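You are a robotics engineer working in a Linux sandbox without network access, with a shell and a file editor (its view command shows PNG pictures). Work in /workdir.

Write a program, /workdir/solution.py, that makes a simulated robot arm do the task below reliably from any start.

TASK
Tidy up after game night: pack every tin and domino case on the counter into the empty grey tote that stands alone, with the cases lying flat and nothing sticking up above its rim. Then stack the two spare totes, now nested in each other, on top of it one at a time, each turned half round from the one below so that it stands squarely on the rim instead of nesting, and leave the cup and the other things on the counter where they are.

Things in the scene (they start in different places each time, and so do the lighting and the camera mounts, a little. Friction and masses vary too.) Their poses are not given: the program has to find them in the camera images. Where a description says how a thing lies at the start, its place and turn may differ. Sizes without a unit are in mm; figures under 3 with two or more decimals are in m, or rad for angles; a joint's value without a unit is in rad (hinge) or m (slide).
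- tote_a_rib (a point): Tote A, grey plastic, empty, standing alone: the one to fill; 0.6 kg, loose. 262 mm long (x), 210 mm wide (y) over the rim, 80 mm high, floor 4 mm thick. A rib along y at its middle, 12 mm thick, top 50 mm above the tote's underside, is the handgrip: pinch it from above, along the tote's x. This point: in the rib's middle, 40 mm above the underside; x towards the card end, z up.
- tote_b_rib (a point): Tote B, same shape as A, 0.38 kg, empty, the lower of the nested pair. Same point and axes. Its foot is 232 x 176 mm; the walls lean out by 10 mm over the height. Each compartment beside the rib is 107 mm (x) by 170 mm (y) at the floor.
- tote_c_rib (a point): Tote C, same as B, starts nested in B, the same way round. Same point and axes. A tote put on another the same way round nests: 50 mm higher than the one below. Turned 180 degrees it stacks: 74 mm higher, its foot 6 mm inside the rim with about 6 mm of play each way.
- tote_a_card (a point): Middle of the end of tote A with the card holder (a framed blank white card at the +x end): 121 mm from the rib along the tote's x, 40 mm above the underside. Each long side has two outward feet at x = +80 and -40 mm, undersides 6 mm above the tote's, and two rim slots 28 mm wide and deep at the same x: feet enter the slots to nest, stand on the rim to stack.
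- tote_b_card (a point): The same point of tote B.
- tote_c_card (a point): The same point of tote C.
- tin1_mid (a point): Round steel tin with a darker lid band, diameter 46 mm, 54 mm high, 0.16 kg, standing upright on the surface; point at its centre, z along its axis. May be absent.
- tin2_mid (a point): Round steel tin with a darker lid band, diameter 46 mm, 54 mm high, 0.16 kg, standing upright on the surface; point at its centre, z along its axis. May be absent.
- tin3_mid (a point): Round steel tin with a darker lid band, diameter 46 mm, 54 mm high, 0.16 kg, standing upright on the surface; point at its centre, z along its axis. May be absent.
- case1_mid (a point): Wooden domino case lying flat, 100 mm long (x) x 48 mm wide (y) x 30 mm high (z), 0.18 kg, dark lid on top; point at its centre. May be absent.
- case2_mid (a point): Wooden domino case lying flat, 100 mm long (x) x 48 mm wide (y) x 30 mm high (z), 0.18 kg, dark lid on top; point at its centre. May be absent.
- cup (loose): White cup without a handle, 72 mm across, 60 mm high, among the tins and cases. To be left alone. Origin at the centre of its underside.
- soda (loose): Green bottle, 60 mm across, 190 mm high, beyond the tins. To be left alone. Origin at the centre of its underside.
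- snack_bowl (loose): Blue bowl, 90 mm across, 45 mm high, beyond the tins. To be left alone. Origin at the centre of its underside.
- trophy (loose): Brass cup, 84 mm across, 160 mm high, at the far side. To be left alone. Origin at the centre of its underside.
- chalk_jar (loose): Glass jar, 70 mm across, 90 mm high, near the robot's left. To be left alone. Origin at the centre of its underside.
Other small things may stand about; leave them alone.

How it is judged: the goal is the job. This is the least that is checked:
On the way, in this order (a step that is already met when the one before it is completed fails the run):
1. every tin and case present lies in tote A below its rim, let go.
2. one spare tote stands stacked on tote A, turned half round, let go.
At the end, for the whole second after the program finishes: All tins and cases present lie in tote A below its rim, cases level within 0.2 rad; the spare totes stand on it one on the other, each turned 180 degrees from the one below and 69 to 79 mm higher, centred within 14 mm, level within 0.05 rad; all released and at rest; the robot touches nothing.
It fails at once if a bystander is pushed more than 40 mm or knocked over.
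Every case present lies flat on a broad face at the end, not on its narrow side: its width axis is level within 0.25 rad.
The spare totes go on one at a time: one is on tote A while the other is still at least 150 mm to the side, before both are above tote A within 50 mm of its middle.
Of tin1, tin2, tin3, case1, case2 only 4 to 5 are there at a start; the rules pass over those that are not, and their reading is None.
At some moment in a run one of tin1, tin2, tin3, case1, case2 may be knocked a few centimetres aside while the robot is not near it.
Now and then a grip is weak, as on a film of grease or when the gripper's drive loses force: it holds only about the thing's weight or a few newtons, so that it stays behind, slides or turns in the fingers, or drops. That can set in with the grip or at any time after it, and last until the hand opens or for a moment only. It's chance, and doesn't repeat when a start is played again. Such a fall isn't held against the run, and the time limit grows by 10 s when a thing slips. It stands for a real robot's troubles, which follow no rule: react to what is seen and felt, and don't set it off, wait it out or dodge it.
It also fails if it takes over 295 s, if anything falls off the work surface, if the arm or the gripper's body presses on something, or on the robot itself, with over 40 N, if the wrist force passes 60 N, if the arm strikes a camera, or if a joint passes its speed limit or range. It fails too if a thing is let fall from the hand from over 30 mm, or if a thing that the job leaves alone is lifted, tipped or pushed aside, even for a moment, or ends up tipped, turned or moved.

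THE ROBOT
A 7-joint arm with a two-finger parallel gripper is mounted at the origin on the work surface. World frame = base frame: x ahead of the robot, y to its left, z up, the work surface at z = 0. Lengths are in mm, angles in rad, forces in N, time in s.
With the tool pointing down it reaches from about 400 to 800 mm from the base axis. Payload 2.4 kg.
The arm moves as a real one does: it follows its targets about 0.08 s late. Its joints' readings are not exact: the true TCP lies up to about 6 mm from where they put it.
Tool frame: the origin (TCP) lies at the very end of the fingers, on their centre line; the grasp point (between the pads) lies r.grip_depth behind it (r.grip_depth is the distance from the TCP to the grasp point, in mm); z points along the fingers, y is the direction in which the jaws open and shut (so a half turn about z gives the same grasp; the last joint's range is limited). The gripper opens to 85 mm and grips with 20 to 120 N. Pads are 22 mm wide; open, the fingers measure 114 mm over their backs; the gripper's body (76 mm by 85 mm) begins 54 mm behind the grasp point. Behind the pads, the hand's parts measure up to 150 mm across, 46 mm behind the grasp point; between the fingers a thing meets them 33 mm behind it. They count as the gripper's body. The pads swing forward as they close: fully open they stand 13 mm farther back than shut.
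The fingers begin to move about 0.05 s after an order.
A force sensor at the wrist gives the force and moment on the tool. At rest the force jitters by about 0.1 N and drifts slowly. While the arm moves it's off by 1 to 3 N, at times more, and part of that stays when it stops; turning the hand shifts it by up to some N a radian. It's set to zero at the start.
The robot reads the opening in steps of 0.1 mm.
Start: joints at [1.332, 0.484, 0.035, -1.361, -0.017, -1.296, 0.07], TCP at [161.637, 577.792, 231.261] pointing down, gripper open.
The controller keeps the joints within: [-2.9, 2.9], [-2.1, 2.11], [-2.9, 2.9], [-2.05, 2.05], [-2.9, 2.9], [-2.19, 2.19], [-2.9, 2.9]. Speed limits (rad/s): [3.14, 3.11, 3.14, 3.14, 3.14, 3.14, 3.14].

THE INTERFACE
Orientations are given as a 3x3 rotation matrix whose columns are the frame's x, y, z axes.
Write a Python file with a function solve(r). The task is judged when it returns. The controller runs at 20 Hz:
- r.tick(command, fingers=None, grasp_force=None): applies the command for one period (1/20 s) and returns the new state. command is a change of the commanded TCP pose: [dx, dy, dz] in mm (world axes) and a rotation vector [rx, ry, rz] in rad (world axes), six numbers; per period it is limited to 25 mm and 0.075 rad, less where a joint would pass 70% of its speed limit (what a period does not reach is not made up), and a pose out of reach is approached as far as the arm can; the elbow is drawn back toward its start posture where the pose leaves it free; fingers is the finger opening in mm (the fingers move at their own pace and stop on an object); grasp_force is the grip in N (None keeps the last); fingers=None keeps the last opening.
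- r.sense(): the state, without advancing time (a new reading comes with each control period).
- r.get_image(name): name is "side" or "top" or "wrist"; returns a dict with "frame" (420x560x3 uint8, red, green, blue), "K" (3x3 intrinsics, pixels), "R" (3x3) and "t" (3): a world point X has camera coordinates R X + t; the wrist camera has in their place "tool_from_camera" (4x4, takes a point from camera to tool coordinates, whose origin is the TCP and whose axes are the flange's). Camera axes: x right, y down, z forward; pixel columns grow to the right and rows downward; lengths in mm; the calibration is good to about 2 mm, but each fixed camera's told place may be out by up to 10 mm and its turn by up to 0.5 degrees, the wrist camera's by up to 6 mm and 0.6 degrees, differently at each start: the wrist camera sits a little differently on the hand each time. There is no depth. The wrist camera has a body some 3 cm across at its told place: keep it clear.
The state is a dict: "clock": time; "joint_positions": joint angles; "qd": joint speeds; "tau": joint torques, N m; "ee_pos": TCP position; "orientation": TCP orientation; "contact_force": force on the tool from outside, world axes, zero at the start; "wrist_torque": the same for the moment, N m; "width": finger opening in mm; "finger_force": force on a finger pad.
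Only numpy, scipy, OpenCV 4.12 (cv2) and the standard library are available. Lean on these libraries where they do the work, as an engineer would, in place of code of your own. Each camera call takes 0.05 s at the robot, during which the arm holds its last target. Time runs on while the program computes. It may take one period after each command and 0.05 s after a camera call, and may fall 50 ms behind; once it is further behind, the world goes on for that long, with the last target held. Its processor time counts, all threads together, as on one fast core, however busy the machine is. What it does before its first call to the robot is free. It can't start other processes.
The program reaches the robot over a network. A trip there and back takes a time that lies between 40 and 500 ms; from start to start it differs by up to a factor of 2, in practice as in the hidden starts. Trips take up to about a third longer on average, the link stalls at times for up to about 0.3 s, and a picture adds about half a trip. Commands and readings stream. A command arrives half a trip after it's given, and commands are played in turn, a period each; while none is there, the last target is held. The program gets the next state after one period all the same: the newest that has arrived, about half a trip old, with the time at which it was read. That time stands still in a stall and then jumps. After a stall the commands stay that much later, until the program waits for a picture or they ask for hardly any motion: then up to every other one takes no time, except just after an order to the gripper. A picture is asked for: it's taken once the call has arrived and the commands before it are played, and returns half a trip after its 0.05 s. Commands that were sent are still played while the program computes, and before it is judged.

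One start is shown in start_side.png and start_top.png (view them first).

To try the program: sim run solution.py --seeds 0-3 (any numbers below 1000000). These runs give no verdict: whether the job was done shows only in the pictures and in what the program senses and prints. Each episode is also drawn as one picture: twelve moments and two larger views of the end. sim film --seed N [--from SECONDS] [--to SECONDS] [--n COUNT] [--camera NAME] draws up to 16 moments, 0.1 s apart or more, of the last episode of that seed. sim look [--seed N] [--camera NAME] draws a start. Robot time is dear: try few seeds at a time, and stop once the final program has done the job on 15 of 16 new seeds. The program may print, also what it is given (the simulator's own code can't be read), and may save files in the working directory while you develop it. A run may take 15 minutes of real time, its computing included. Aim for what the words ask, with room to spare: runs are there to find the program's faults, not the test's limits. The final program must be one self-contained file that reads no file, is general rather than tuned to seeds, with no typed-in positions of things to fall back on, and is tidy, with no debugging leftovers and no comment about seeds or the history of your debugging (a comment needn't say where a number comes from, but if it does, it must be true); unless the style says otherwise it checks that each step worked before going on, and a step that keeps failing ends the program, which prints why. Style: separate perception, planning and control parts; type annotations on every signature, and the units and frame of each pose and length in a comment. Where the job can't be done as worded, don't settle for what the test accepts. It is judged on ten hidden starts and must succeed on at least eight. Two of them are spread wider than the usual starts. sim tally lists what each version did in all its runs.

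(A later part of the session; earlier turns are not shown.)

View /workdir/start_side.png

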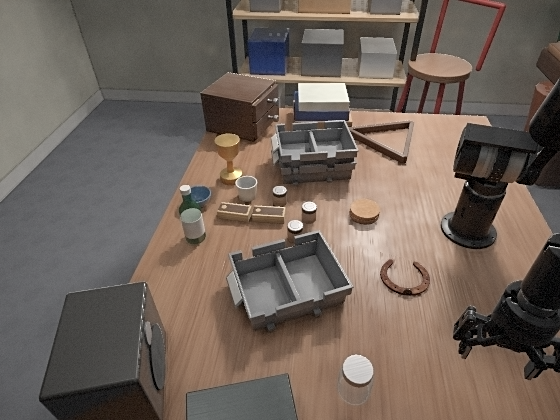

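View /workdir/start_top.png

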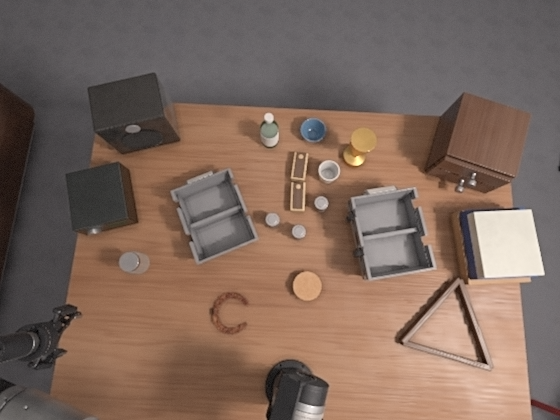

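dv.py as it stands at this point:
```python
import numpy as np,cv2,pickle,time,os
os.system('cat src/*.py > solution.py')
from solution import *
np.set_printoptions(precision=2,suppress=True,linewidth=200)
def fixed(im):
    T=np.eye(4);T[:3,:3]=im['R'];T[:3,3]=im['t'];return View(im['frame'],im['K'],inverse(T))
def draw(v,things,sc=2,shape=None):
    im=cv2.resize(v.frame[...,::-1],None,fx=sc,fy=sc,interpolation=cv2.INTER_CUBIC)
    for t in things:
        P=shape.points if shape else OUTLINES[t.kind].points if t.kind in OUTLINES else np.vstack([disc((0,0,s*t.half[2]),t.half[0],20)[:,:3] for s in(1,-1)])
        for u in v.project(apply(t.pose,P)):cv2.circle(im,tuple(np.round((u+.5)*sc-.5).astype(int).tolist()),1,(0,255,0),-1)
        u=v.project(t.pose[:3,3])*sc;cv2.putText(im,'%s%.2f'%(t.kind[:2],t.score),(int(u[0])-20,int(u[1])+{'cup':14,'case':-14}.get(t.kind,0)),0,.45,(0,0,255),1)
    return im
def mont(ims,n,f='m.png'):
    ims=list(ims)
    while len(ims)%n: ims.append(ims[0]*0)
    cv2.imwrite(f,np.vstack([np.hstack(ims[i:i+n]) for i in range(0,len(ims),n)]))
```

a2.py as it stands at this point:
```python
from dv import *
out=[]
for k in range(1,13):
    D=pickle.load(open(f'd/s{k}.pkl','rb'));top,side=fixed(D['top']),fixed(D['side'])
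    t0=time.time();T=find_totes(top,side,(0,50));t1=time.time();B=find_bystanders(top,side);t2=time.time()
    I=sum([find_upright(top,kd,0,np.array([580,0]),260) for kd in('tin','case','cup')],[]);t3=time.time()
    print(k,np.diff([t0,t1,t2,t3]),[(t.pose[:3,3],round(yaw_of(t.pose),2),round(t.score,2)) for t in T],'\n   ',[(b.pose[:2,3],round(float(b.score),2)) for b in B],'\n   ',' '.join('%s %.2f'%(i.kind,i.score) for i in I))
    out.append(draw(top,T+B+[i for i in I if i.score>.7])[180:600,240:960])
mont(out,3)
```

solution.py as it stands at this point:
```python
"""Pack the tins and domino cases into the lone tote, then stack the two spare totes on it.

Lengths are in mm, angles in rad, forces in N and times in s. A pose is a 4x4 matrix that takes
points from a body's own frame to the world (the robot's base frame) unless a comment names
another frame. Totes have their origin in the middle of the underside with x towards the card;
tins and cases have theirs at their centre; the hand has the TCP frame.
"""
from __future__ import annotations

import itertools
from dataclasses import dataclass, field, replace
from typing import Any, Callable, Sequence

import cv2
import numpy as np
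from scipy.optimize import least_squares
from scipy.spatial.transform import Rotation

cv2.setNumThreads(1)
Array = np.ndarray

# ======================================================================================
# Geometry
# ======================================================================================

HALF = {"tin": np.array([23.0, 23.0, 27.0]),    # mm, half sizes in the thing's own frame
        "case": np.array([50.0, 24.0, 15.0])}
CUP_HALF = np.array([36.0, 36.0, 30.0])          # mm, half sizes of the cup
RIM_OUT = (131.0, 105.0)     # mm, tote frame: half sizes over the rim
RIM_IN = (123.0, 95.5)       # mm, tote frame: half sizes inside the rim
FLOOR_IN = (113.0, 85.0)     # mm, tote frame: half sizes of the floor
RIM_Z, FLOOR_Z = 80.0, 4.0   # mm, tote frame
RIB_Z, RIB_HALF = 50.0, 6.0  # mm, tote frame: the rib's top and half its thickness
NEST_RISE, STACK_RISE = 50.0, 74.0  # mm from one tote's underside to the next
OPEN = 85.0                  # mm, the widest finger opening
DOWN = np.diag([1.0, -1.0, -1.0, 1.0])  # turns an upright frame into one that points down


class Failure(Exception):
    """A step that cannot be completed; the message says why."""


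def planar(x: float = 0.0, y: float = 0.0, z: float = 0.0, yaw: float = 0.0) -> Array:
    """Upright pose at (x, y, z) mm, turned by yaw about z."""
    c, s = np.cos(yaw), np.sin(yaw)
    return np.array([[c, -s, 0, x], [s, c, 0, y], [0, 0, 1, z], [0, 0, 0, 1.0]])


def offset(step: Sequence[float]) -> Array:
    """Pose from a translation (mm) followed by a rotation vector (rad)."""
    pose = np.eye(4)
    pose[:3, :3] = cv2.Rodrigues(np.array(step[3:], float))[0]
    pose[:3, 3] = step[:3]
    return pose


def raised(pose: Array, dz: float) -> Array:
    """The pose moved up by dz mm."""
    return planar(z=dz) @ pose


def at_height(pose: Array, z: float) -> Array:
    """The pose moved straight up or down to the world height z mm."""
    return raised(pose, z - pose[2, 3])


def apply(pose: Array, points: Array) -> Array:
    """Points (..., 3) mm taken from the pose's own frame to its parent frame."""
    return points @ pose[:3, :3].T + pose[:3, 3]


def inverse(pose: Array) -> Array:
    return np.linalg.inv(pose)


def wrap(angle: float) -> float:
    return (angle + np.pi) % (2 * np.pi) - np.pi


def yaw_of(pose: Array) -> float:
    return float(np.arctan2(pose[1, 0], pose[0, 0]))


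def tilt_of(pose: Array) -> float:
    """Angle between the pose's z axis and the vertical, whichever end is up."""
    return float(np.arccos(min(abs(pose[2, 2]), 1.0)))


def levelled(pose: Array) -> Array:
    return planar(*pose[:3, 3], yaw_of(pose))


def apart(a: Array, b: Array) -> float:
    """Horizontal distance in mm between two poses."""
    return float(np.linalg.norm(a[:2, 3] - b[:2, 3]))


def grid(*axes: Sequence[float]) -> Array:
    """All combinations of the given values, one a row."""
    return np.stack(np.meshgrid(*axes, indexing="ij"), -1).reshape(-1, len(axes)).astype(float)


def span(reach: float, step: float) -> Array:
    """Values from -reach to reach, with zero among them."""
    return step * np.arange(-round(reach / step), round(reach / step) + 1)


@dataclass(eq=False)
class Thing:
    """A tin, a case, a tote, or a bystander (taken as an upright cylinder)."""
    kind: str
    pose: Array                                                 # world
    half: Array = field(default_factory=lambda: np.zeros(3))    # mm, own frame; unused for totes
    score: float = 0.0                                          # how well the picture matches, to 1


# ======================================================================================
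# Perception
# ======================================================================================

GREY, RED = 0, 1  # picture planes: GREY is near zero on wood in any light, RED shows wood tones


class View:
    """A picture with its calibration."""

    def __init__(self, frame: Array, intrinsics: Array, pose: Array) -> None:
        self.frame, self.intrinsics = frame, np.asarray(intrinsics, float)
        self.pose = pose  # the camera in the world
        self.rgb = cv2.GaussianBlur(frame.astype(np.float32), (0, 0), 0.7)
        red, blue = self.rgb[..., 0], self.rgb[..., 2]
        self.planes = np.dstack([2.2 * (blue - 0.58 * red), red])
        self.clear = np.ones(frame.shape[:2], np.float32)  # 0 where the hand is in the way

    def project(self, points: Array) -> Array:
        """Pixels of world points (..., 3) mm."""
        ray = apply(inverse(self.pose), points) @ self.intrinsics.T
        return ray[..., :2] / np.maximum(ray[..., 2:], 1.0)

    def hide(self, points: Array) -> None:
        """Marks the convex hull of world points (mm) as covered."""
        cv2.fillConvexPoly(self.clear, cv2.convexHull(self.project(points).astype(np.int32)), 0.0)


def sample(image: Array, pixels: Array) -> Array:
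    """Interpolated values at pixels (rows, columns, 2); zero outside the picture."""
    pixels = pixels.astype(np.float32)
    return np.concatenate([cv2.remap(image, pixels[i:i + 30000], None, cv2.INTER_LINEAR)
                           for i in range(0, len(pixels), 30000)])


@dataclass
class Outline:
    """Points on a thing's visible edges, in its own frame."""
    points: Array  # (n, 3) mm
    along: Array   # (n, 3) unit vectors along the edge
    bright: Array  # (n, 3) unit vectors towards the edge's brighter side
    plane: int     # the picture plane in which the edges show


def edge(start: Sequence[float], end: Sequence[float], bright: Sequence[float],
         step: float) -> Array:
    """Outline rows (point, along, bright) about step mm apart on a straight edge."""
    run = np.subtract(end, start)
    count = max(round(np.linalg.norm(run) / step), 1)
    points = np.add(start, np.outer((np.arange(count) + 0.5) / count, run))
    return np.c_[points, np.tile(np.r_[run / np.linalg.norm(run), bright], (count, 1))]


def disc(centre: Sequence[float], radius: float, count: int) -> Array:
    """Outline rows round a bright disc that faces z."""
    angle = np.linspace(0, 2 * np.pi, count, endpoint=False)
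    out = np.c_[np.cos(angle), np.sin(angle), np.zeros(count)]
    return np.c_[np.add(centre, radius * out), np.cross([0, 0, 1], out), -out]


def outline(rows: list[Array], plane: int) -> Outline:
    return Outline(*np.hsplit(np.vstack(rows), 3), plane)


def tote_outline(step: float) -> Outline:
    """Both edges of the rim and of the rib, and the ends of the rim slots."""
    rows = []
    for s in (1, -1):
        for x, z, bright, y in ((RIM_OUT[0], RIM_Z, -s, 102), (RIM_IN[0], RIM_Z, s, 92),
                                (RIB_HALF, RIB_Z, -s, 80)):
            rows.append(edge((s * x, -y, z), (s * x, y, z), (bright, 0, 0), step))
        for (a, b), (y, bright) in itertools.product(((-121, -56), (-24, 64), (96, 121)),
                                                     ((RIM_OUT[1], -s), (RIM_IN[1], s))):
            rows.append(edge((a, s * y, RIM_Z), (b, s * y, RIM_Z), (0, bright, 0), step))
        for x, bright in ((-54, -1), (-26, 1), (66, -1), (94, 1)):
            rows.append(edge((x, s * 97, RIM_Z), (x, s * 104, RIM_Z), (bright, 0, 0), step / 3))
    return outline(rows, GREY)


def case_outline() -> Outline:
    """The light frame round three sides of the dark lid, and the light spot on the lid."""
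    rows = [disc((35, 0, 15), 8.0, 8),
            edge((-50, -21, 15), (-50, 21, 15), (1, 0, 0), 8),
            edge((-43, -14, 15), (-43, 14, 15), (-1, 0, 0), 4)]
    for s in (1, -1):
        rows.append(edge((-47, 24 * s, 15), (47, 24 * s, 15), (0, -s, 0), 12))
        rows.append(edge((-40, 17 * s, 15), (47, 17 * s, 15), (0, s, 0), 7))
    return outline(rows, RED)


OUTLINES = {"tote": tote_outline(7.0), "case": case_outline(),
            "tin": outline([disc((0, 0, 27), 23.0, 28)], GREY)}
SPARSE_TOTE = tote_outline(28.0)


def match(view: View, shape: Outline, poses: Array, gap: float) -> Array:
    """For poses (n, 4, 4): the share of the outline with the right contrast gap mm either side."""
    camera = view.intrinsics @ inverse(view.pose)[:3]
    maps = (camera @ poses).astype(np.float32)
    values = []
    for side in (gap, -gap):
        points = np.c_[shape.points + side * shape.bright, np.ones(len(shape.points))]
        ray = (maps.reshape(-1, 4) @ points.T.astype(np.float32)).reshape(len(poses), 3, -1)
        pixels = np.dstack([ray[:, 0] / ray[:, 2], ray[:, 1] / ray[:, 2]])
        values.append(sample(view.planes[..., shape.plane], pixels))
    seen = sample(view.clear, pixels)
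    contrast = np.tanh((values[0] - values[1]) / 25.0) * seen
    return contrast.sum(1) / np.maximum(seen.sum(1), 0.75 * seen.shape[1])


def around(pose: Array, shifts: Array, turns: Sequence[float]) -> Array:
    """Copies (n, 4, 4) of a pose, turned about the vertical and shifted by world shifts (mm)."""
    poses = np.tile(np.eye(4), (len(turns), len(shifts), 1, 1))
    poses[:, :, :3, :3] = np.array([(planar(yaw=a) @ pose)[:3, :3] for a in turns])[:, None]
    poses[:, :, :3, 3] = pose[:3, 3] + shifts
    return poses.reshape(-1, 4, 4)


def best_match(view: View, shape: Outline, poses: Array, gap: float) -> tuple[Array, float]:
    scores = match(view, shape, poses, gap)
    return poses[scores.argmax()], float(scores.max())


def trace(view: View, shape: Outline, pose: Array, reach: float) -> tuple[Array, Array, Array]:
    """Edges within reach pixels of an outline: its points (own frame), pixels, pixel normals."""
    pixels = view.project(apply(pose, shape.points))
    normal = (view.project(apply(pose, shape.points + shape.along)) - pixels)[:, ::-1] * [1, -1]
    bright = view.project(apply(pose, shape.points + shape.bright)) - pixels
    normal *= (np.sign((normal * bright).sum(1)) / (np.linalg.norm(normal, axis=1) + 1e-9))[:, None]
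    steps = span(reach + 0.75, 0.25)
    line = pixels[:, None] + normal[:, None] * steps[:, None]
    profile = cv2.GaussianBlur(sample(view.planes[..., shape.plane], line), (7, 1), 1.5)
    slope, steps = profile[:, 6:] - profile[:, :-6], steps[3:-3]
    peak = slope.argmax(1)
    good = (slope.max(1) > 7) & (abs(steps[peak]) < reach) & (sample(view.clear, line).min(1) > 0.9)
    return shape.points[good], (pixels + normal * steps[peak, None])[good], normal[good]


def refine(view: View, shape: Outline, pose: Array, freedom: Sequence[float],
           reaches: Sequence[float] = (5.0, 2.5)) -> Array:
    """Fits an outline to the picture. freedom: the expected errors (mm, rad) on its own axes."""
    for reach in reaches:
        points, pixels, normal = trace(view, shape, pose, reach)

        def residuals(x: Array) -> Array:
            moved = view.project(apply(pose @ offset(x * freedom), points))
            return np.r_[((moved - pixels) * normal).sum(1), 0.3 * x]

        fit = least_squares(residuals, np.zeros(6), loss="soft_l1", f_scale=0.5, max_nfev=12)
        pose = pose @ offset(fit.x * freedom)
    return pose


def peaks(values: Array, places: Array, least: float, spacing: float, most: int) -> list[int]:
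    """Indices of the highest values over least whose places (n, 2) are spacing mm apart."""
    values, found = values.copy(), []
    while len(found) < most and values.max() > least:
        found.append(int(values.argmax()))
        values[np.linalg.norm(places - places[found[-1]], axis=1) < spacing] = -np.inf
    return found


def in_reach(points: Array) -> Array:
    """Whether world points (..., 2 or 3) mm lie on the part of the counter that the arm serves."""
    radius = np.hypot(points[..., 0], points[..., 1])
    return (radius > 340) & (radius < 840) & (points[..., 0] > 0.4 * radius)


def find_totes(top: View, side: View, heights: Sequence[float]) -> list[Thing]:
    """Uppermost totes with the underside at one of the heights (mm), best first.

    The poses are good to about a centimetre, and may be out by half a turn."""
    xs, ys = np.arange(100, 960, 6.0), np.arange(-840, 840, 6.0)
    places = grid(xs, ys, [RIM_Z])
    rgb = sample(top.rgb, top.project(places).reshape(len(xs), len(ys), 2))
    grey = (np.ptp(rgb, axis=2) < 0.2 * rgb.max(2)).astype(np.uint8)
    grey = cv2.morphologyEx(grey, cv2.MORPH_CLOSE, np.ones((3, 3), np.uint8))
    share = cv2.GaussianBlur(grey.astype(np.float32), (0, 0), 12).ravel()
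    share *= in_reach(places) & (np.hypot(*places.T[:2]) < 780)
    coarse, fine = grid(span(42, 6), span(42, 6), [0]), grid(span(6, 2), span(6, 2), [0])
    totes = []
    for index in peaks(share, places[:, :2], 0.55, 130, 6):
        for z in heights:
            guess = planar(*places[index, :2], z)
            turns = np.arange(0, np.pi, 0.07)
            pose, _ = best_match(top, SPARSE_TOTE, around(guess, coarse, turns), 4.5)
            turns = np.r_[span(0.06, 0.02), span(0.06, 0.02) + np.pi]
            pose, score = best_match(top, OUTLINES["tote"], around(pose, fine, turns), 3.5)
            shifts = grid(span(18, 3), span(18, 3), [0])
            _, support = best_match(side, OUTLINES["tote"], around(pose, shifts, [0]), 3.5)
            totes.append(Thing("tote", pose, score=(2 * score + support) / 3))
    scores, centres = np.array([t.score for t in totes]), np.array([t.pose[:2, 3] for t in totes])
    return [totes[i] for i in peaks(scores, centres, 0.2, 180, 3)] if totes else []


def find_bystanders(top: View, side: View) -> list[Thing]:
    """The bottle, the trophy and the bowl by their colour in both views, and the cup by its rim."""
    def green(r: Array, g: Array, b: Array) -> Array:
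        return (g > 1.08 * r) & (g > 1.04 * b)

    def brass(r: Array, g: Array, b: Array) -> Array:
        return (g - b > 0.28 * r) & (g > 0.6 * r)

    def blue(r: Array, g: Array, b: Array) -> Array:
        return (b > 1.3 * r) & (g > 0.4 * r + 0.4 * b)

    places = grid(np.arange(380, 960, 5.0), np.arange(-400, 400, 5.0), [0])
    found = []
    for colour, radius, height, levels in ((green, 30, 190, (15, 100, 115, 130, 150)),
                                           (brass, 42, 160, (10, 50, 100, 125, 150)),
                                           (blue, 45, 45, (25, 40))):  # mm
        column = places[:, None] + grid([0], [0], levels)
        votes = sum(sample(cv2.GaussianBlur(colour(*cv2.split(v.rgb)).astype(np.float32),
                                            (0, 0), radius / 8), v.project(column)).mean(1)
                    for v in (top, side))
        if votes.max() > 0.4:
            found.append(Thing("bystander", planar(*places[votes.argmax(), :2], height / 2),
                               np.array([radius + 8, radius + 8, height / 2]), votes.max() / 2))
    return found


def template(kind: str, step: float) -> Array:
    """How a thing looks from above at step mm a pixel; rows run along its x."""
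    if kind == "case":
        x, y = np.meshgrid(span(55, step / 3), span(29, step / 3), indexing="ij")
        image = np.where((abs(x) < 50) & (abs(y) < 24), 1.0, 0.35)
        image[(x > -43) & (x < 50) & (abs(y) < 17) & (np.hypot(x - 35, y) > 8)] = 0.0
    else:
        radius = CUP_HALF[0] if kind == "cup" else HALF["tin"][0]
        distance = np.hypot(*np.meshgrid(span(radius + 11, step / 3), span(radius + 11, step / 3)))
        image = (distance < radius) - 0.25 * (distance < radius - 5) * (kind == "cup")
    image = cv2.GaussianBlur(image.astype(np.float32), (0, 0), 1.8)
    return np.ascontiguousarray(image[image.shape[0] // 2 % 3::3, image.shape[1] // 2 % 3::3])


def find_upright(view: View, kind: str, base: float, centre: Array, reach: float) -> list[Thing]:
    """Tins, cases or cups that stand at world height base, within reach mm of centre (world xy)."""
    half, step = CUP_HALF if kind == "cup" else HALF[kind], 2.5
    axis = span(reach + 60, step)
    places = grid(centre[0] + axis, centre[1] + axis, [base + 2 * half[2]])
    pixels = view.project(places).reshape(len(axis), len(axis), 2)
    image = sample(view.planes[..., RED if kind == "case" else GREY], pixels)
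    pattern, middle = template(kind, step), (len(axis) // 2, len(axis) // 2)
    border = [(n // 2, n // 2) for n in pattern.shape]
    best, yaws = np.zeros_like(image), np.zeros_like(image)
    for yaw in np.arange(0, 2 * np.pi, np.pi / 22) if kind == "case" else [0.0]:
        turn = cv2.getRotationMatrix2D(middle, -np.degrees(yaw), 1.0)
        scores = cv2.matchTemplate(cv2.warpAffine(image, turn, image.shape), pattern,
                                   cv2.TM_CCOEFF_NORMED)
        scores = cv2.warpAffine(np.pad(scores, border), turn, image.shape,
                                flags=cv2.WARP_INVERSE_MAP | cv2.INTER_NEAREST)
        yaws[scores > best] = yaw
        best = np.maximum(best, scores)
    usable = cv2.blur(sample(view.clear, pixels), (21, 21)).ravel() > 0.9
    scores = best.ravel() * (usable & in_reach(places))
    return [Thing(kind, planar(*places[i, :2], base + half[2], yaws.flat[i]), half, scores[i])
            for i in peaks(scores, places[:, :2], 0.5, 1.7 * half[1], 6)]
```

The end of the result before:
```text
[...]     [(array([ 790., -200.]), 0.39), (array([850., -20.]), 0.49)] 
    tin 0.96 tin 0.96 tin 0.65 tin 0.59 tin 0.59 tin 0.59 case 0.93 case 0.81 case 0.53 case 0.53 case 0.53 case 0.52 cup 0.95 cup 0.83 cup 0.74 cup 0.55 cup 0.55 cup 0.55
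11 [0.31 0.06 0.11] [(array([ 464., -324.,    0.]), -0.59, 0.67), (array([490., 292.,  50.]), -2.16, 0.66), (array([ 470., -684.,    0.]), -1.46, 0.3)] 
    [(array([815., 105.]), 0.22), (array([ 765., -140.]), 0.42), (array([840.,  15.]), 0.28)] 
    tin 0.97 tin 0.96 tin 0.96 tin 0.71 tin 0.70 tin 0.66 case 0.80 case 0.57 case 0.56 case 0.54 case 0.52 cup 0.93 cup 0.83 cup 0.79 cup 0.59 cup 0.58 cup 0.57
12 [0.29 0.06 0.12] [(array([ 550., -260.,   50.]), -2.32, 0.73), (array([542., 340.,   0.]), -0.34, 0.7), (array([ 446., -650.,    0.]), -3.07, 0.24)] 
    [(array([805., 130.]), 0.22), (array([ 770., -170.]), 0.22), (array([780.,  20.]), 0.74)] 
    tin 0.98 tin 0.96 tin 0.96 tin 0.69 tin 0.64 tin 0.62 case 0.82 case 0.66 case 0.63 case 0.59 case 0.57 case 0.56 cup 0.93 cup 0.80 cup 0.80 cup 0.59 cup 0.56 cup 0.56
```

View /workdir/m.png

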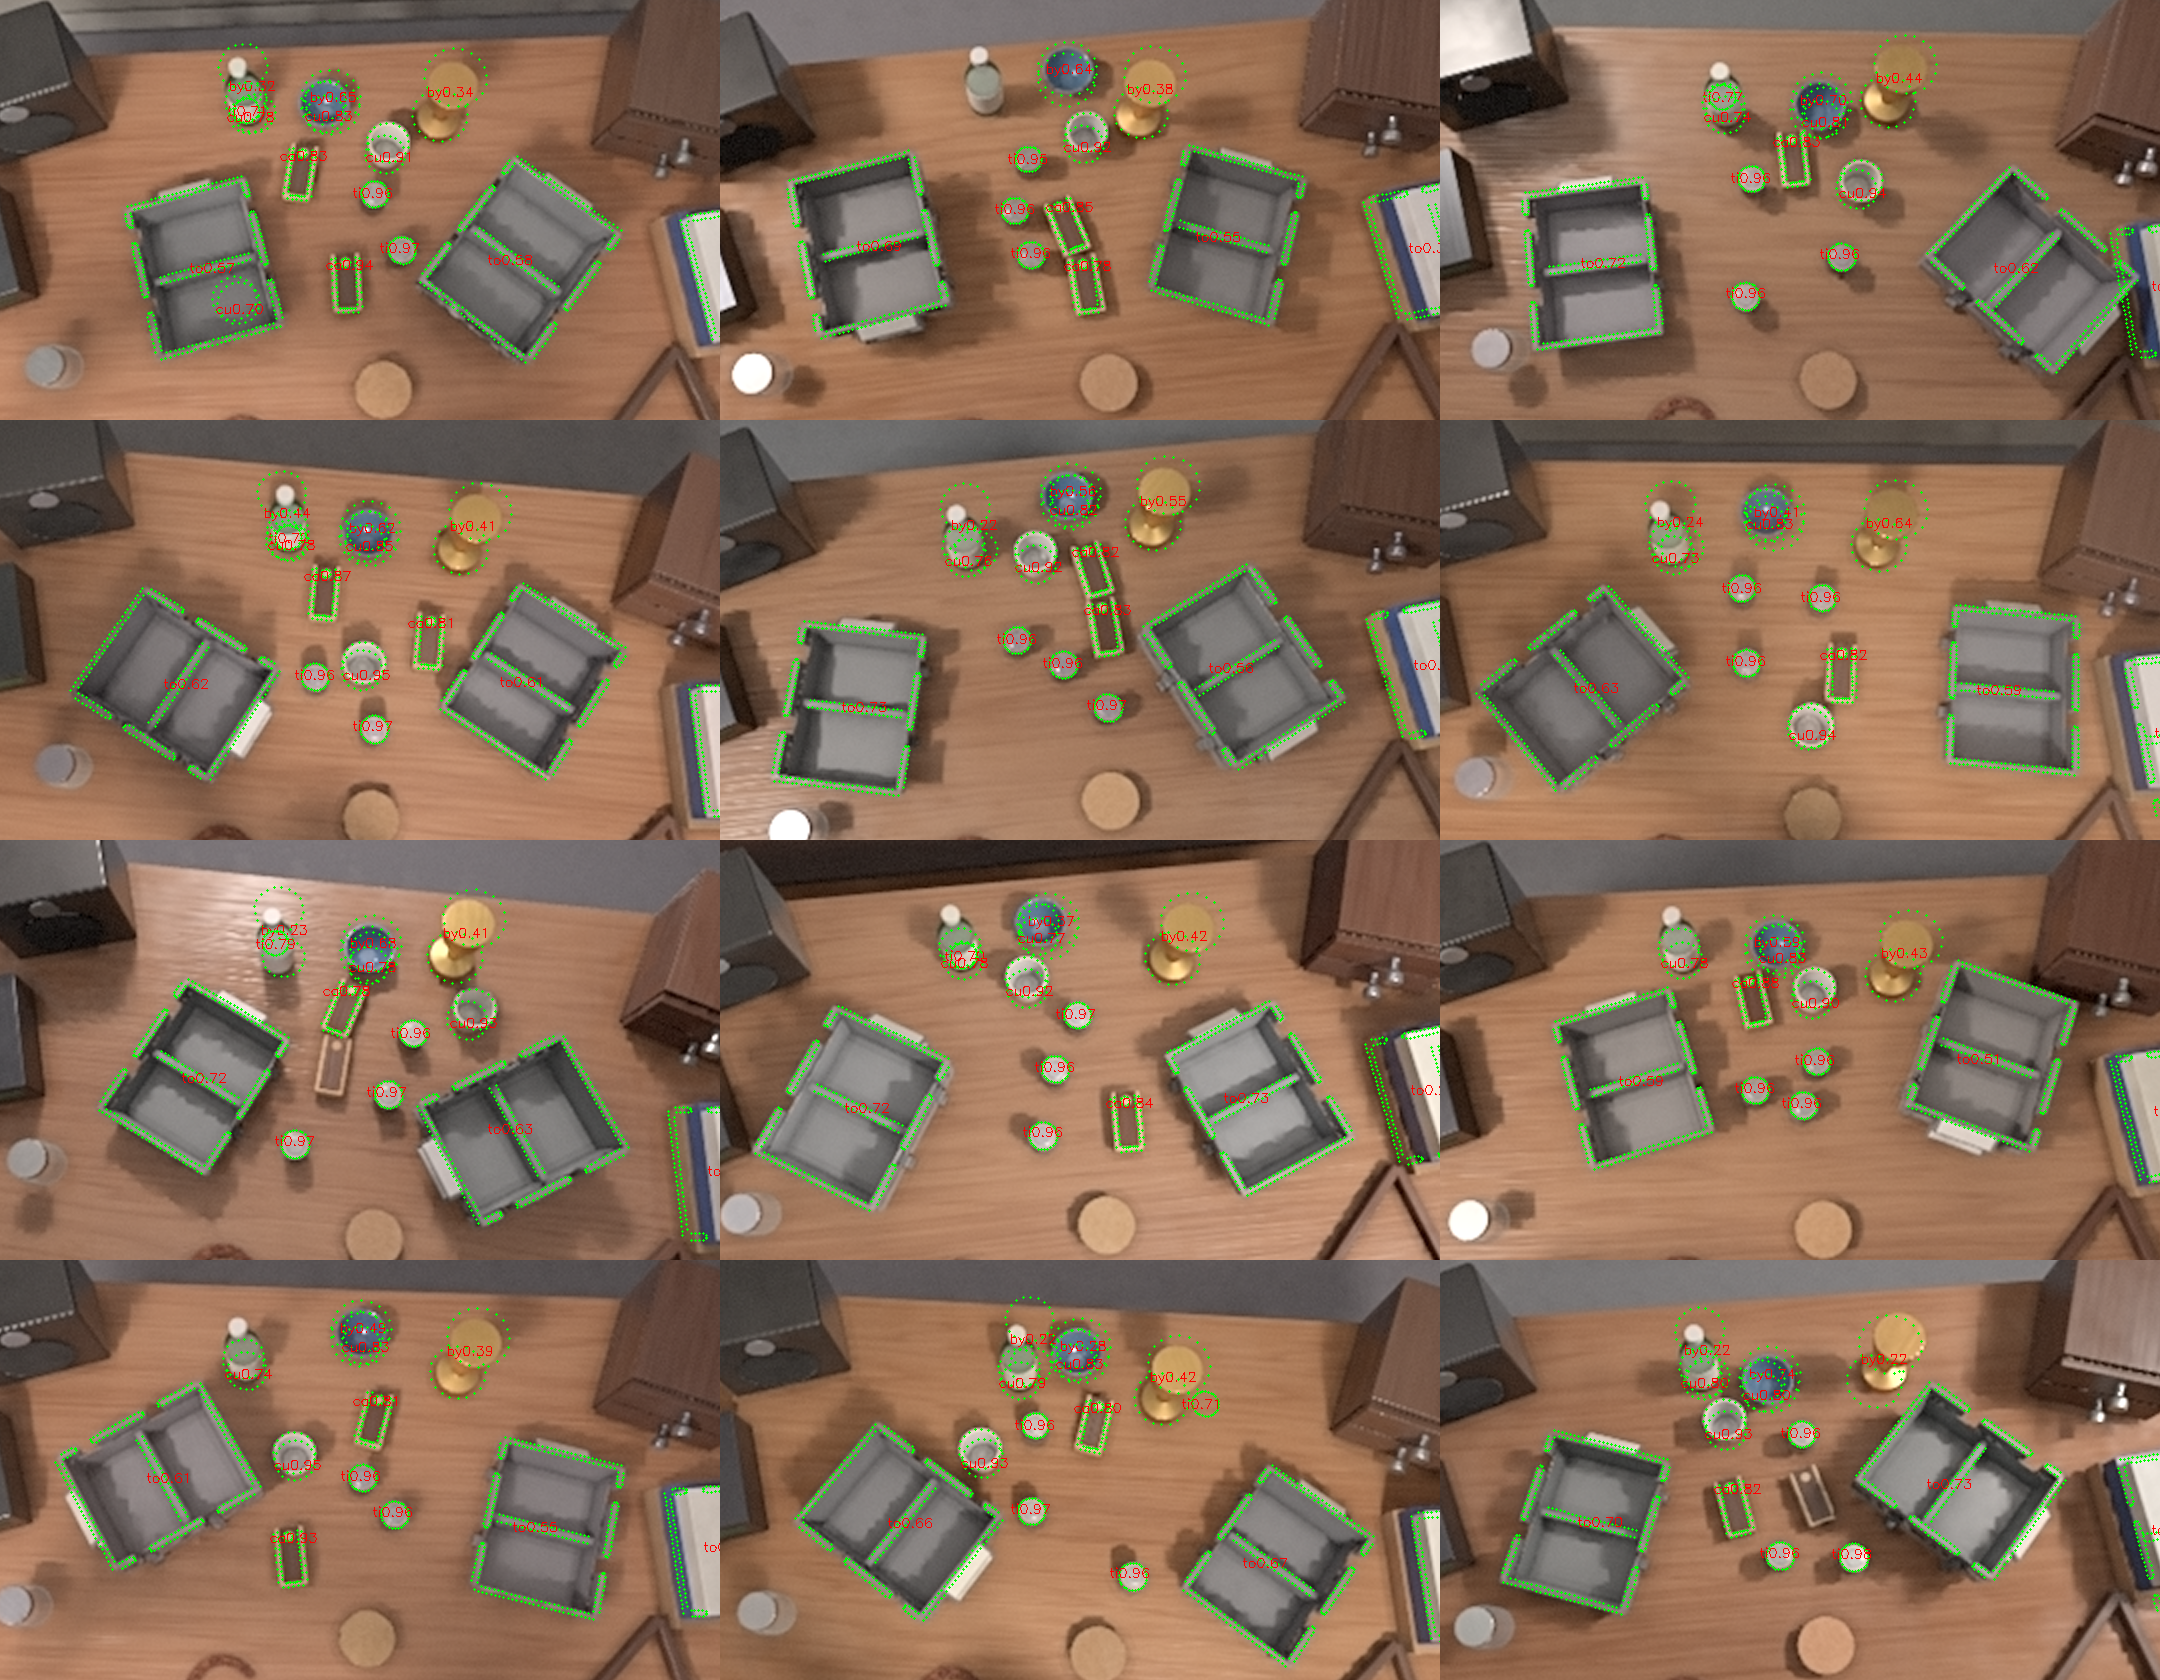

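```bash
cd /workdir; cat > a3.py <<'E'
from dv import *
D=pickle.load(open('d/p0.pkl','rb'))
def tool(s):
    T=np.eye(4);T[:3,:3]=s['orientation'];T[:3,3]=s['ee_pos'];return T
C=offset([-1.045,-3.417,-0.474,0.002,0.006,0.011])
out=[]
for i in(4,5):
    im,s=D['w'][i];v=View(im['frame'],im['K'],tool(s)@im['tool_from_camera']@C)
    for kd in('tin','case'):
      for t in find_upright(v,kd,-5,np.array([580,0]),200):
        p=refine(v,OUTLINES[kd],t.pose,[5,5,0,0,0,.1]);print(i,kd,t.score,p[:3,3],yaw_of(p),match(v,OUTLINES[kd],p[None],2))
        if kd=='case' and t.score>.7:
            g=grid(span(35,.1)[::-1],span(60,.1),[15])[:,[1,0,2]];a=sample(v.frame,v.project(apply(p,g)).reshape(701,1201,2))[...,::-1].copy()
            for x in range(0,1201,50):
                for y in range(0,701,50):cv2.circle(a,(x,y),2,(0,255,0),-1)
            out.append(cv2.resize(a,(840,490)))
for k in range(1,7):
    E=pickle.load(open(f'd/s{k}.pkl','rb'));im=E['wrist'];v=View(im['frame'],im['K'],im['tool_from_camera']);print(im['K'].ravel(),im['tool_from_camera'][:3,2:].T.ravel())
    a=cv2.resize(v.frame[...,::-1],None,fx=4,fy=4,interpolation=cv2.INTER_CUBIC)
    for u in v.project(grid([11,-11],[-42.7,42.7,-50.2,50.2],[-13.2,-50.7])):cv2.circle(a,tuple((u*4+2).astype(int).tolist()),2,(0,255,0),-1)
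    out.append(np.hstack([a[1100:1590,440:860],a[1100:1590,1520:1940]]))
mont(out,2)
for k,p in((2,(830,125)),(3,(790,130)),(8,(800,150)),(4,(790,150))):
    E=pickle.load(open(f'd/s{k}.pkl','rb'))
    for n in('top','side'):
        v=fixed(E[n]);print(k,n,sample(v.rgb,v.project(grid([p[0]],[p[1]],[-20,0,15,50,100,115,130,150,185]))[None])[0].astype(int).tolist())
E
python3 a3.py
```

View /workdir/m.png

```text
4 tin 0.98831135 [523.15  -2.97  22.  ] -0.005778993772700988 [1.]
4 tin 0.98236156 [608.74 -72.73  22.  ] -0.0011563936432667018 [1.]
4 tin 0.97332543 [663.29  98.66  22.  ] -0.007147495806788552 [1.]
4 tin 0.6135267 [ 371.02 -196.91   22.  ] 0.0022047799675927143 [0.21]
4 tin 0.5721512 [ 698.33 -151.46   22.  ] -0.0030314860829720874 [0.25]
4 tin 0.5573128 [ 464.55 -209.55   22.  ] 0.6930694252106829 [0.18]
4 case 0.78 [719.66 -20.96  10.  ] -0.055127135164866774 [0.95]
4 case 0.5162166 [512.06  30.06  10.  ] 0.3179750266002855 [0.21]
5 tin 0.97875816 [518.3   -0.61  22.  ] 0.42476432680054377 [1.]
5 tin 0.9777554 [604.2  -71.23  22.  ] -0.003358166123393049 [1.]
5 tin 0.8496438 [658.79 100.96  22.  ] -0.4412552984765524 [0.77]
5 tin 0.64093727 [422.52 188.52  22.  ] -0.0006791078533683789 [0.25]
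5 tin 0.57367027 [675.46 -21.79  22.  ] -0.00018030371868246585 [0.43]
5 tin 0.5646642 [784.71 155.34  22.  ] 0.6044731279014572 [0.28]
5 case 0.81402177 [715.57 -19.14  10.  ] -0.056083803278100273 [0.99]
[402.1    0.   271.54   0.   402.1  211.76   0.     0.     1.  ] [  -0.31   -0.      0.95   79.41   -6.73 -143.42]
[402.1    0.   271.54   0.   402.1  211.76   0.     0.     1.  ] [  -0.31   -0.      0.95   79.42   -6.72 -143.42]
[402.1    0.   271.54   0.   402.1  211.76   0.     0.     1.  ] [  -0.31   -0.      0.95   79.41   -6.73 -143.43]
[402.1    0.   271.54   0.   402.1  211.76   0.     0.     1.  ] [  -0.31   -0.      0.95   79.41   -6.73 -143.42]
[402.1    0.   271.54   0.   402.1  211.76   0.     0.     1.  ] [  -0.31   -0.      0.95   79.42   -6.72 -143.42]
[402.1    0.   271.54   0.   402.1  211.76   0.     0.     1.  ] [  -0.31   -0.      0.95   79.41   -6.73 -143.42]
2 top [[119, 88, 64], [123, 100, 81], [136, 115, 99], [132, 116, 103], [152, 152, 138], [152, 153, 138], [152, 153, 138], [154, 154, 140], [135, 129, 117]]
2 side [[134, 106, 80], [82, 70, 52], [177, 164, 150], [170, 159, 149], [164, 168, 153], [78, 89, 73], [61, 80, 74], [99, 122, 137], [138, 131, 128]]
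3 top [[129, 112, 99], [139, 128, 115], [146, 139, 127], [156, 156, 144], [157, 157, 145], [156, 154, 142], [142, 138, 124], [129, 117, 101], [207, 184, 165]]
3 side [[79, 73, 56], [189, 180, 172], [187, 179, 172], [204, 202, 194], [172, 181, 166], [86, 96, 72], [79, 85, 62], [86, 89, 69], [245, 236, 222]]
8 top [[184, 168, 150], [214, 200, 185], [211, 198, 184], [163, 160, 144], [144, 152, 132], [143, 152, 132], [143, 152, 131], [134, 140, 121], [222, 214, 197]]
8 side [[93, 78, 59], [122, 107, 92], [128, 110, 99], [121, 105, 93], [150, 154, 140], [145, 151, 135], [65, 74, 56], [70, 81, 71], [228, 220, 209]]
4 top [[216, 201, 190], [217, 204, 193], [207, 199, 185], [133, 143, 123], [140, 154, 132], [139, 152, 130], [132, 142, 122], [173, 173, 158], [228, 214, 204]]
4 side [[103, 93, 69], [181, 169, 157], [183, 170, 162], [187, 177, 170], [148, 161, 143], [115, 131, 110], [88, 108, 84], [77, 97, 87], [238, 224, 216]]
```

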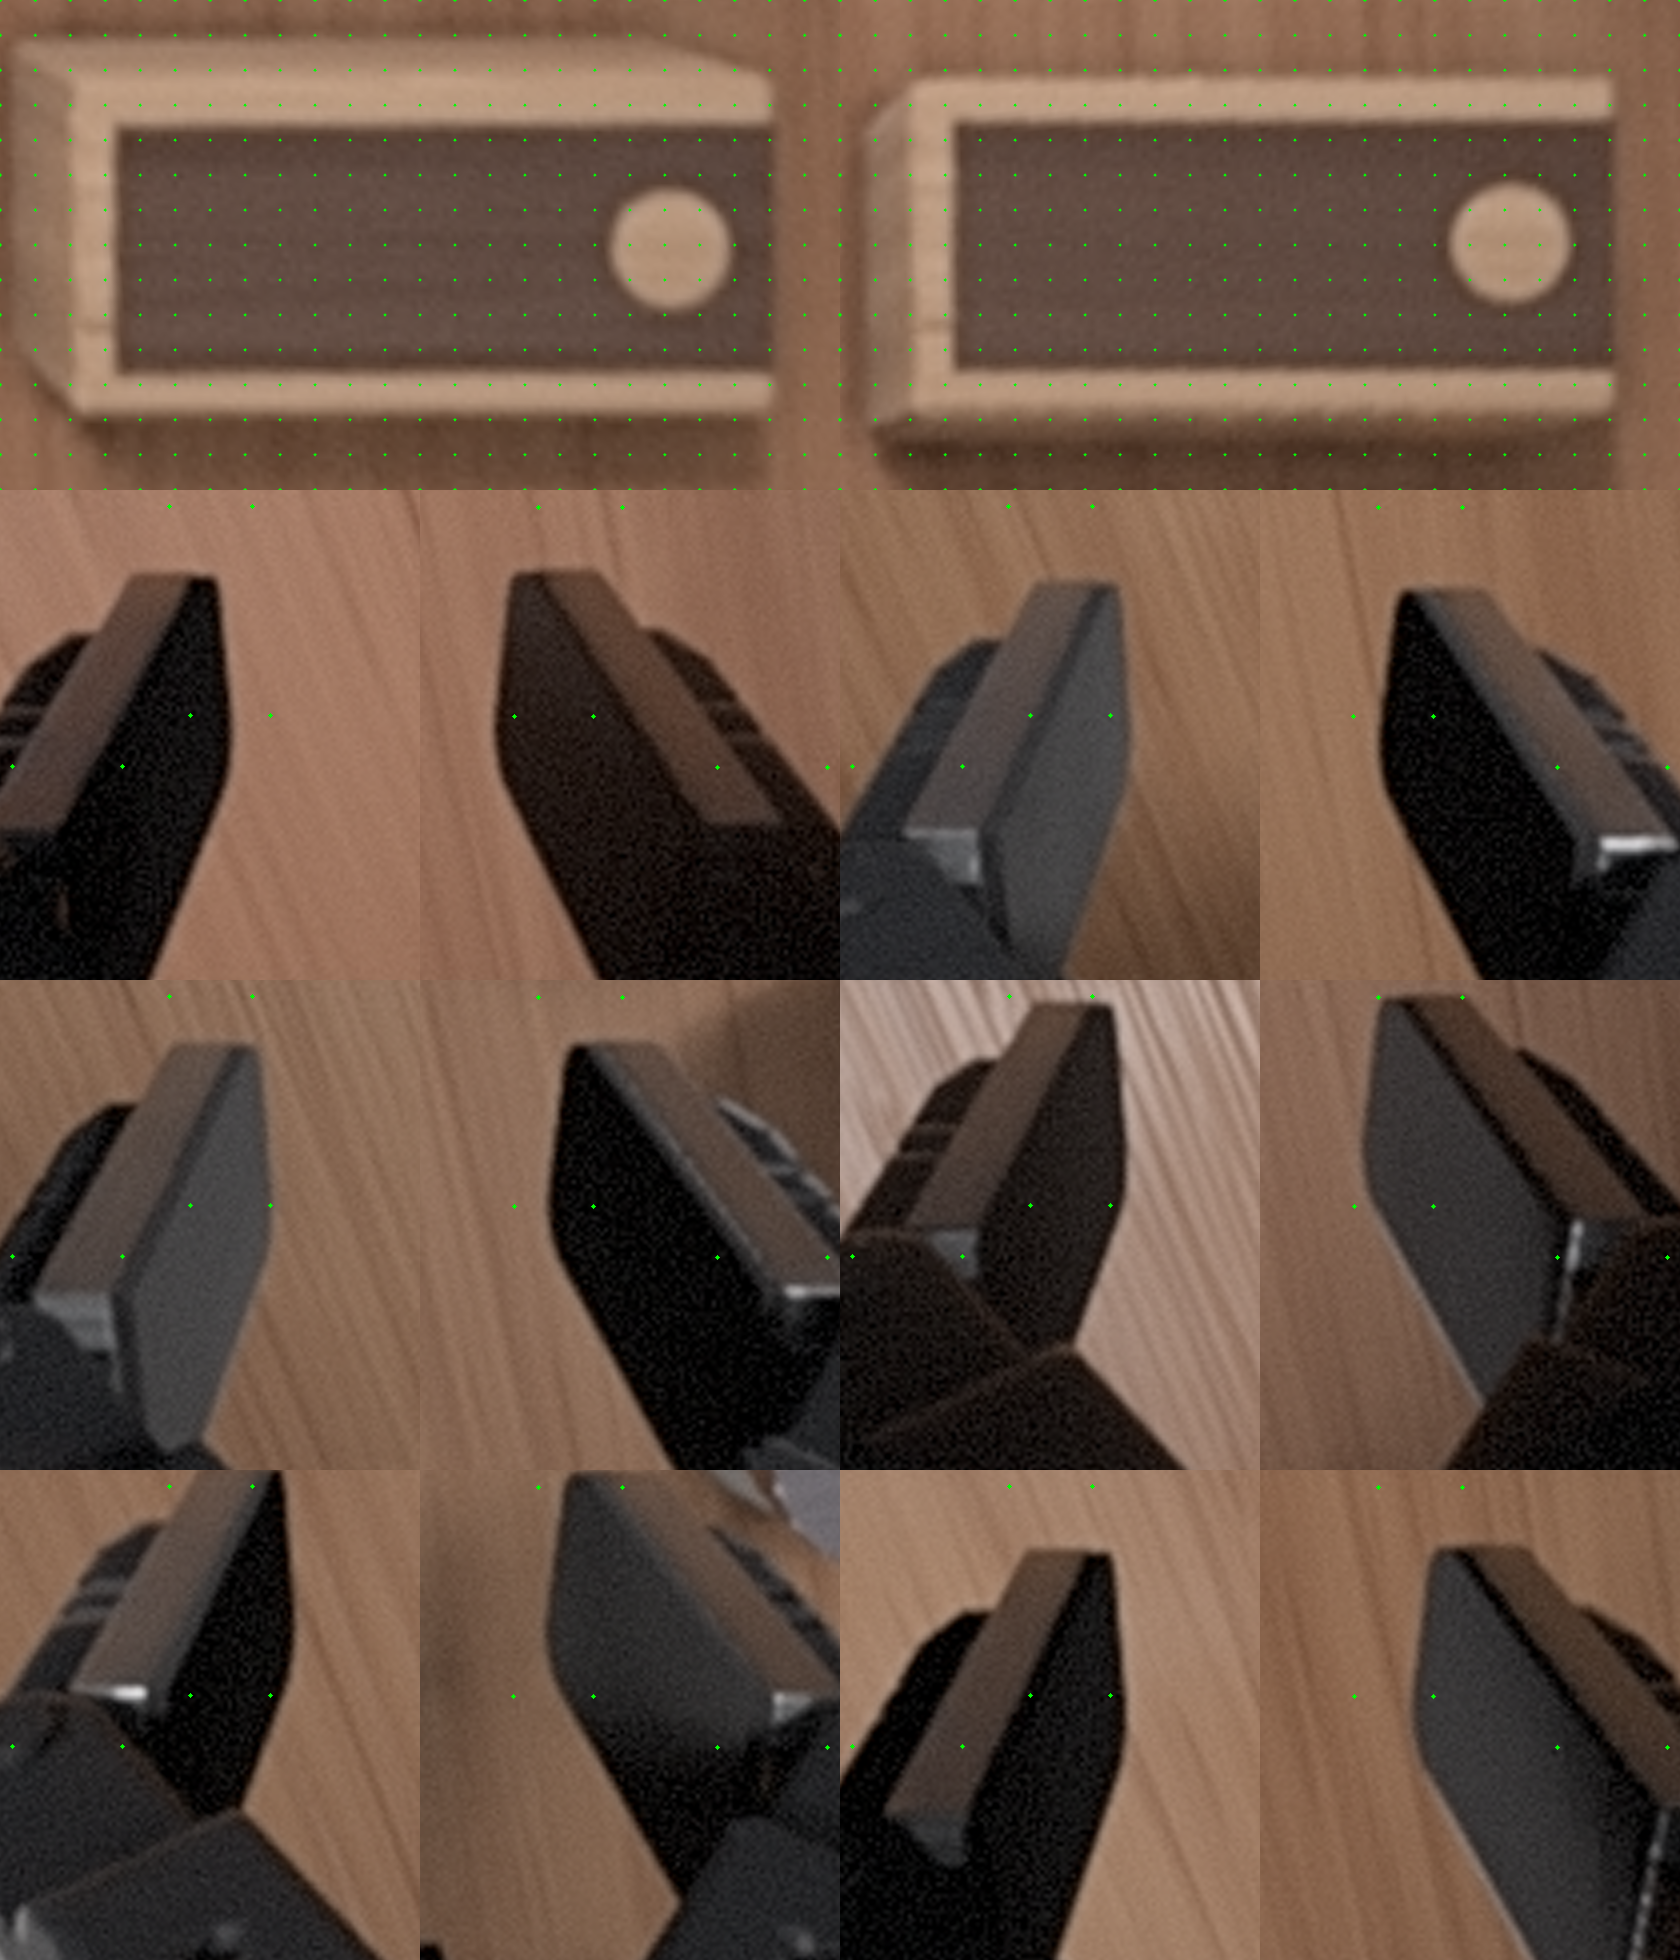

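```bash
cd /workdir; python3 - <<'E'
s=open('src/1_percep.py').read()
s=s.replace("disc((35, 0, 15), 8.0, 8)","disc((35.7, 0, 15), 8.5, 12)").replace("(-43, -14, 15), (-43, 14, 15)","(-43.5, -14, 15), (-43.5, 14, 15)").replace("17 * s","17.5 * s")
s=s.replace("image[(x > -43) & (x < 50) & (abs(y) < 17) & (np.hypot(x - 35, y) > 8)]","image[(x > -43.5) & (x < 50) & (abs(y) < 17.5) & (np.hypot(x - 35.7, y) > 8.5)]")
s=s.replace("(g > 1.08 * r) & (g > 1.04 * b)","(g > 0.97 * r) & (g > 0.72 * r + 0.29 * b + 1)")
s=s.replace(" in both views, and the cup by its rim."," in both fixed views.")
s=s.replace('''SPARSE_TOTE =''','''FINGERS = finger_outline()
SPARSE_TOTE =''').replace('''OUTLINES = {''','''def finger_outline() -> Outline:
    """The tips of the fully open fingers against the counter, in the hand's frame."""
    rows = []
    for x, y, z in FINGERTIPS:
        s = np.sign(y)
        rows += [edge((-8, y, z), (8, y, z), (0, 0, 1), 1.5),
                 edge((-x, y, z - 4), (-x, y, z - 22), (-1, 0, 0), 2.0),
                 edge((x, y + s, z), (x, y + 6 * s, z), (1, 0, 0), 0.6)]
    return outline(rows, RED)


FINGERTIPS = np.array([[11.0, 42.7, -13.2], [11.0, -42.7, -13.2]])  # mm, hand frame, fully open
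OUTLINES = {''')
a=s.index('    return [Thing(kind, planar(*places[i, :2], base')
s=s[:a]+'''    found = []
    for i in peaks(scores, places[:, :2], 0.45, 1.7 * half[1], 8):
        thing = Thing(kind, planar(*places[i, :2], base + half[2], yaws.flat[i]), half, scores[i])
        if kind != "cup":
            turns = np.r_[span(0.1, 0.05), span(0.1, 0.05) + np.pi] if kind == "case" else [0.0]
            poses = around(thing.pose, grid(span(7.5, 1.5), span(7.5, 1.5), [0]), turns)
            pose, _ = best_match(view, OUTLINES[kind], poses, 3.0)
            thing.pose = refine(view, OUTLINES[kind], pose, (5, 5, 0, 0, 0, 0.1), (3.0, 2.0))
            edges = match(view, OUTLINES[kind], thing.pose[None], 3.0)[0]
            thing.score = float(thing.score + edges) / 2
        if thing.score > LEAST_SCORE[kind]:
            found.append(thing)
    return sorted(found, key=lambda t: -t.score)


def fit_tote(view: View, guess: Array) -> Thing:
    """A tote's pose, card end included, from a wrist view and a guess good to some 25 mm."""
    shifts = grid(span(27, 3), span(27, 3), span(8, 8))
    pose, _ = best_match(view, SPARSE_TOTE, around(guess, shifts, span(0.09, 0.03)), 3.5)
    poses = np.array([refine(view, OUTLINES["tote"], pose @ planar(yaw=turn), ANY_WAY, (6, 4, 2))
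                      for turn in (0, np.pi)])
    pose, score = best_match(view, OUTLINES["tote"], poses, 1.5)
    return Thing("tote", pose, score=score)


def fit_held(view: View, kind: str, hand: Array, grip: Array) -> tuple[Array, float]:
    """Where a tin or case now sits between the pads (its pose in the hand's frame), and a score."""
    shape, pivot = OUTLINES[kind], planar(z=-10)
    slips = grid(span(9, 3), [0], np.arange(-6, 25, 3), [0], span(0.9, 0.1), [0])
    poses = hand @ pivot @ np.array([offset(s) for s in slips]) @ inverse(pivot) @ grip
    pose, _ = best_match(view, shape, poses, 2.5)
    pose = refine(view, shape, pose, (5, 0.5, 5, 0.005, 0.1, 0.005), (10, 5, 3))
    return inverse(hand) @ pose, float(match(view, shape, pose[None], 1.5)[0])


def fit_fingertips(view: View) -> Array:
    """The two fingertips in the camera's frame (mm), from a view posed in the hand's frame."""
    shifts = grid(span(10, 1), span(10, 1), span(8, 2))
    pose, _ = best_match(view, FINGERS, around(np.eye(4), shifts, [0]), 1.5)
    pose = refine(view, FINGERS, pose, (5, 5, 5, 0.005, 0.002, 0.01), (6, 3, 2))
    if match(view, FINGERS, pose[None], 1.5)[0] < 0.5:
        raise Failure("the wrist camera does not show the fingers")
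    return apply(inverse(view.pose) @ pose, FINGERTIPS)


def calibrate(told: Array, tips: Array, sightings: list[tuple[Array, Array]]) -> Array:
    """The wrist camera's pose in the hand's frame.

    told: its nominal pose. tips: the fingertips in the camera's frame. sightings: of one standing
    tote, as (hand in the world, tote in the camera's frame)."""
    spread = np.array([4, 4, 4, 0.006, 0.006, 0.006])  # mm and rad

    def residuals(x: Array) -> Array:
        mount = told @ offset(x * spread)
        parts = [x, (apply(mount, tips) - FINGERTIPS).ravel() / 0.4]
        if sightings:
            rims = np.array([hand @ mount @ tote @ planar(z=RIM_Z) for hand, tote in sightings])
            parts += [(rims[:, :3, 3] - rims[:, :3, 3].mean(0)).ravel() / 0.6,
                      rims[:, :2, 2].ravel() / 0.012]
        return np.concatenate(parts)

    return told @ offset(least_squares(residuals, np.zeros(6)).x * spread)


'''
s=s.replace('''

class View:''','''LEAST_SCORE = {"tin": 0.78, "case": 0.66, "cup": 0.8}
ANY_WAY = (10, 10, 10, 0.1, 0.1, 0.1)  # mm and rad: the freedom of a fit in all six directions


class View:''',1).replace("tones\nLEAST","tones\nLEAST").replace("tonesLEAST","tones\nLEAST")
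open('src/1_percep.py','w').write(s)
E
cat > a2.py <<'E'
from dv import *
import solution
for k in LEAST_SCORE:LEAST_SCORE[k]=.5
for k in range(1,13):
    D=pickle.load(open(f'd/s{k}.pkl','rb'));top,side=fixed(D['top']),fixed(D['side'])
    B=find_bystanders(top,side);t2=time.time()
    I=sum([find_upright(top,kd,0,np.array([580,0]),260) for kd in('tin','case')],[]);t3=time.time()
    im=D['wrist'];M=im['tool_from_camera'];tp=fit_fingertips(View(im['frame'],im['K'],M));C=calibrate(M,tp,[])
    print(k,round(t3-t2,2),(C-M)[:3,3],[(b.pose[:2,3],round(float(b.score),2)) for b in B],'\n   ',' '.join('%s %.2f'%(i.kind,i.score) for i in I))
E
python3 a2.py
```

```text
1 0.33 [4.91 2.42 2.2 ] [(array([805., 190.]), 0.72), (array([ 790., -160.]), 0.34), (array([815.,  40.]), 0.65)] 
    tin 0.98 tin 0.97 tin 0.66 tin 0.63 tin 0.61 case 0.94 case 0.88
2 0.28 [ 7.14 -2.2   0.44] [(array([835., 125.]), 0.62), (array([ 800., -160.]), 0.38), (array([880., -30.]), 0.64)] 
    tin 0.96 tin 0.96 tin 0.96 tin 0.52 tin 0.52 tin 0.51 case 0.91 case 0.87 case 0.68
3 0.32 [ 2.36 -1.5   3.46] [(array([775., 145.]), 0.58), (array([ 815., -155.]), 0.44), (array([795., -30.]), 0.7)] 
    tin 0.98 tin 0.98 tin 0.97 tin 0.67 tin 0.64 case 0.90
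4 0.29 [ 1.62 -2.94 -2.83] [(array([785., 145.]), 0.71), (array([ 800., -170.]), 0.41), (array([805.,   0.]), 0.62)] 
    tin 0.98 tin 0.97 tin 0.72 tin 0.67 tin 0.66 tin 0.57 case 0.88 case 0.85
5 0.3 [-1.37 -4.07 -1.15] [(array([760., 165.]), 0.61), (array([ 790., -180.]), 0.55), (array([850., -35.]), 0.56)] 
    tin 0.98 tin 0.97 tin 0.97 tin 0.69 tin 0.61 tin 0.56 tin 0.54 case 0.89 case 0.89
6 0.3 [ 2.87 -3.39  5.16] [(array([770., 205.]), 0.66), (array([ 790., -165.]), 0.64), (array([830.,  25.]), 0.41)] 
    tin 0.97 tin 0.97 tin 0.97 tin 0.64 tin 0.60 tin 0.56 case 0.87
7 0.28 [2.83 0.48 2.56] [(array([770., 175.]), 0.68), (array([ 825., -145.]), 0.41), (array([815.,  10.]), 0.68)] 
    tin 0.98 tin 0.98 tin 0.98 tin 0.69 tin 0.67 case 0.86 case 0.81
8 0.26 [4.21 0.53 2.33] [(array([795., 155.]), 0.72), (array([ 770., -225.]), 0.42), (array([845.,  -5.]), 0.37)] 
    tin 0.98 tin 0.98 tin 0.98 tin 0.64 tin 0.60 tin 0.57 case 0.90 case 0.54
9 0.28 [ 2.85 -3.81  2.29] [(array([805., 195.]), 0.52), (array([ 770., -195.]), 0.43), (array([825.,  20.]), 0.59)] 
    tin 0.98 tin 0.97 tin 0.97 tin 0.66 tin 0.61 tin 0.59 tin 0.55 case 0.91
10 0.24 [ 6.21  2.14 -1.53] [(array([780., 190.]), 0.46), (array([ 790., -200.]), 0.39), (array([850., -20.]), 0.49)] 
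    tin 0.98 tin 0.97 tin 0.63 tin 0.61 tin 0.53 case 0.93 case 0.85
11 0.3 [ 7.41 -2.63 -0.44] [(array([795., 125.]), 0.64), (array([ 765., -140.]), 0.42), (array([840.,  15.]), 0.28)] 
    tin 0.98 tin 0.98 tin 0.98 tin 0.69 tin 0.65 tin 0.59 case 0.87
12 0.29 [ 0.8  -1.    4.51] [(array([795., 145.]), 0.69), (array([ 770., -170.]), 0.22), (array([780.,  20.]), 0.74)] 
    tin 0.99 tin 0.98 tin 0.98 tin 0.65 tin 0.59 tin 0.58 case 0.87 case 0.78
```

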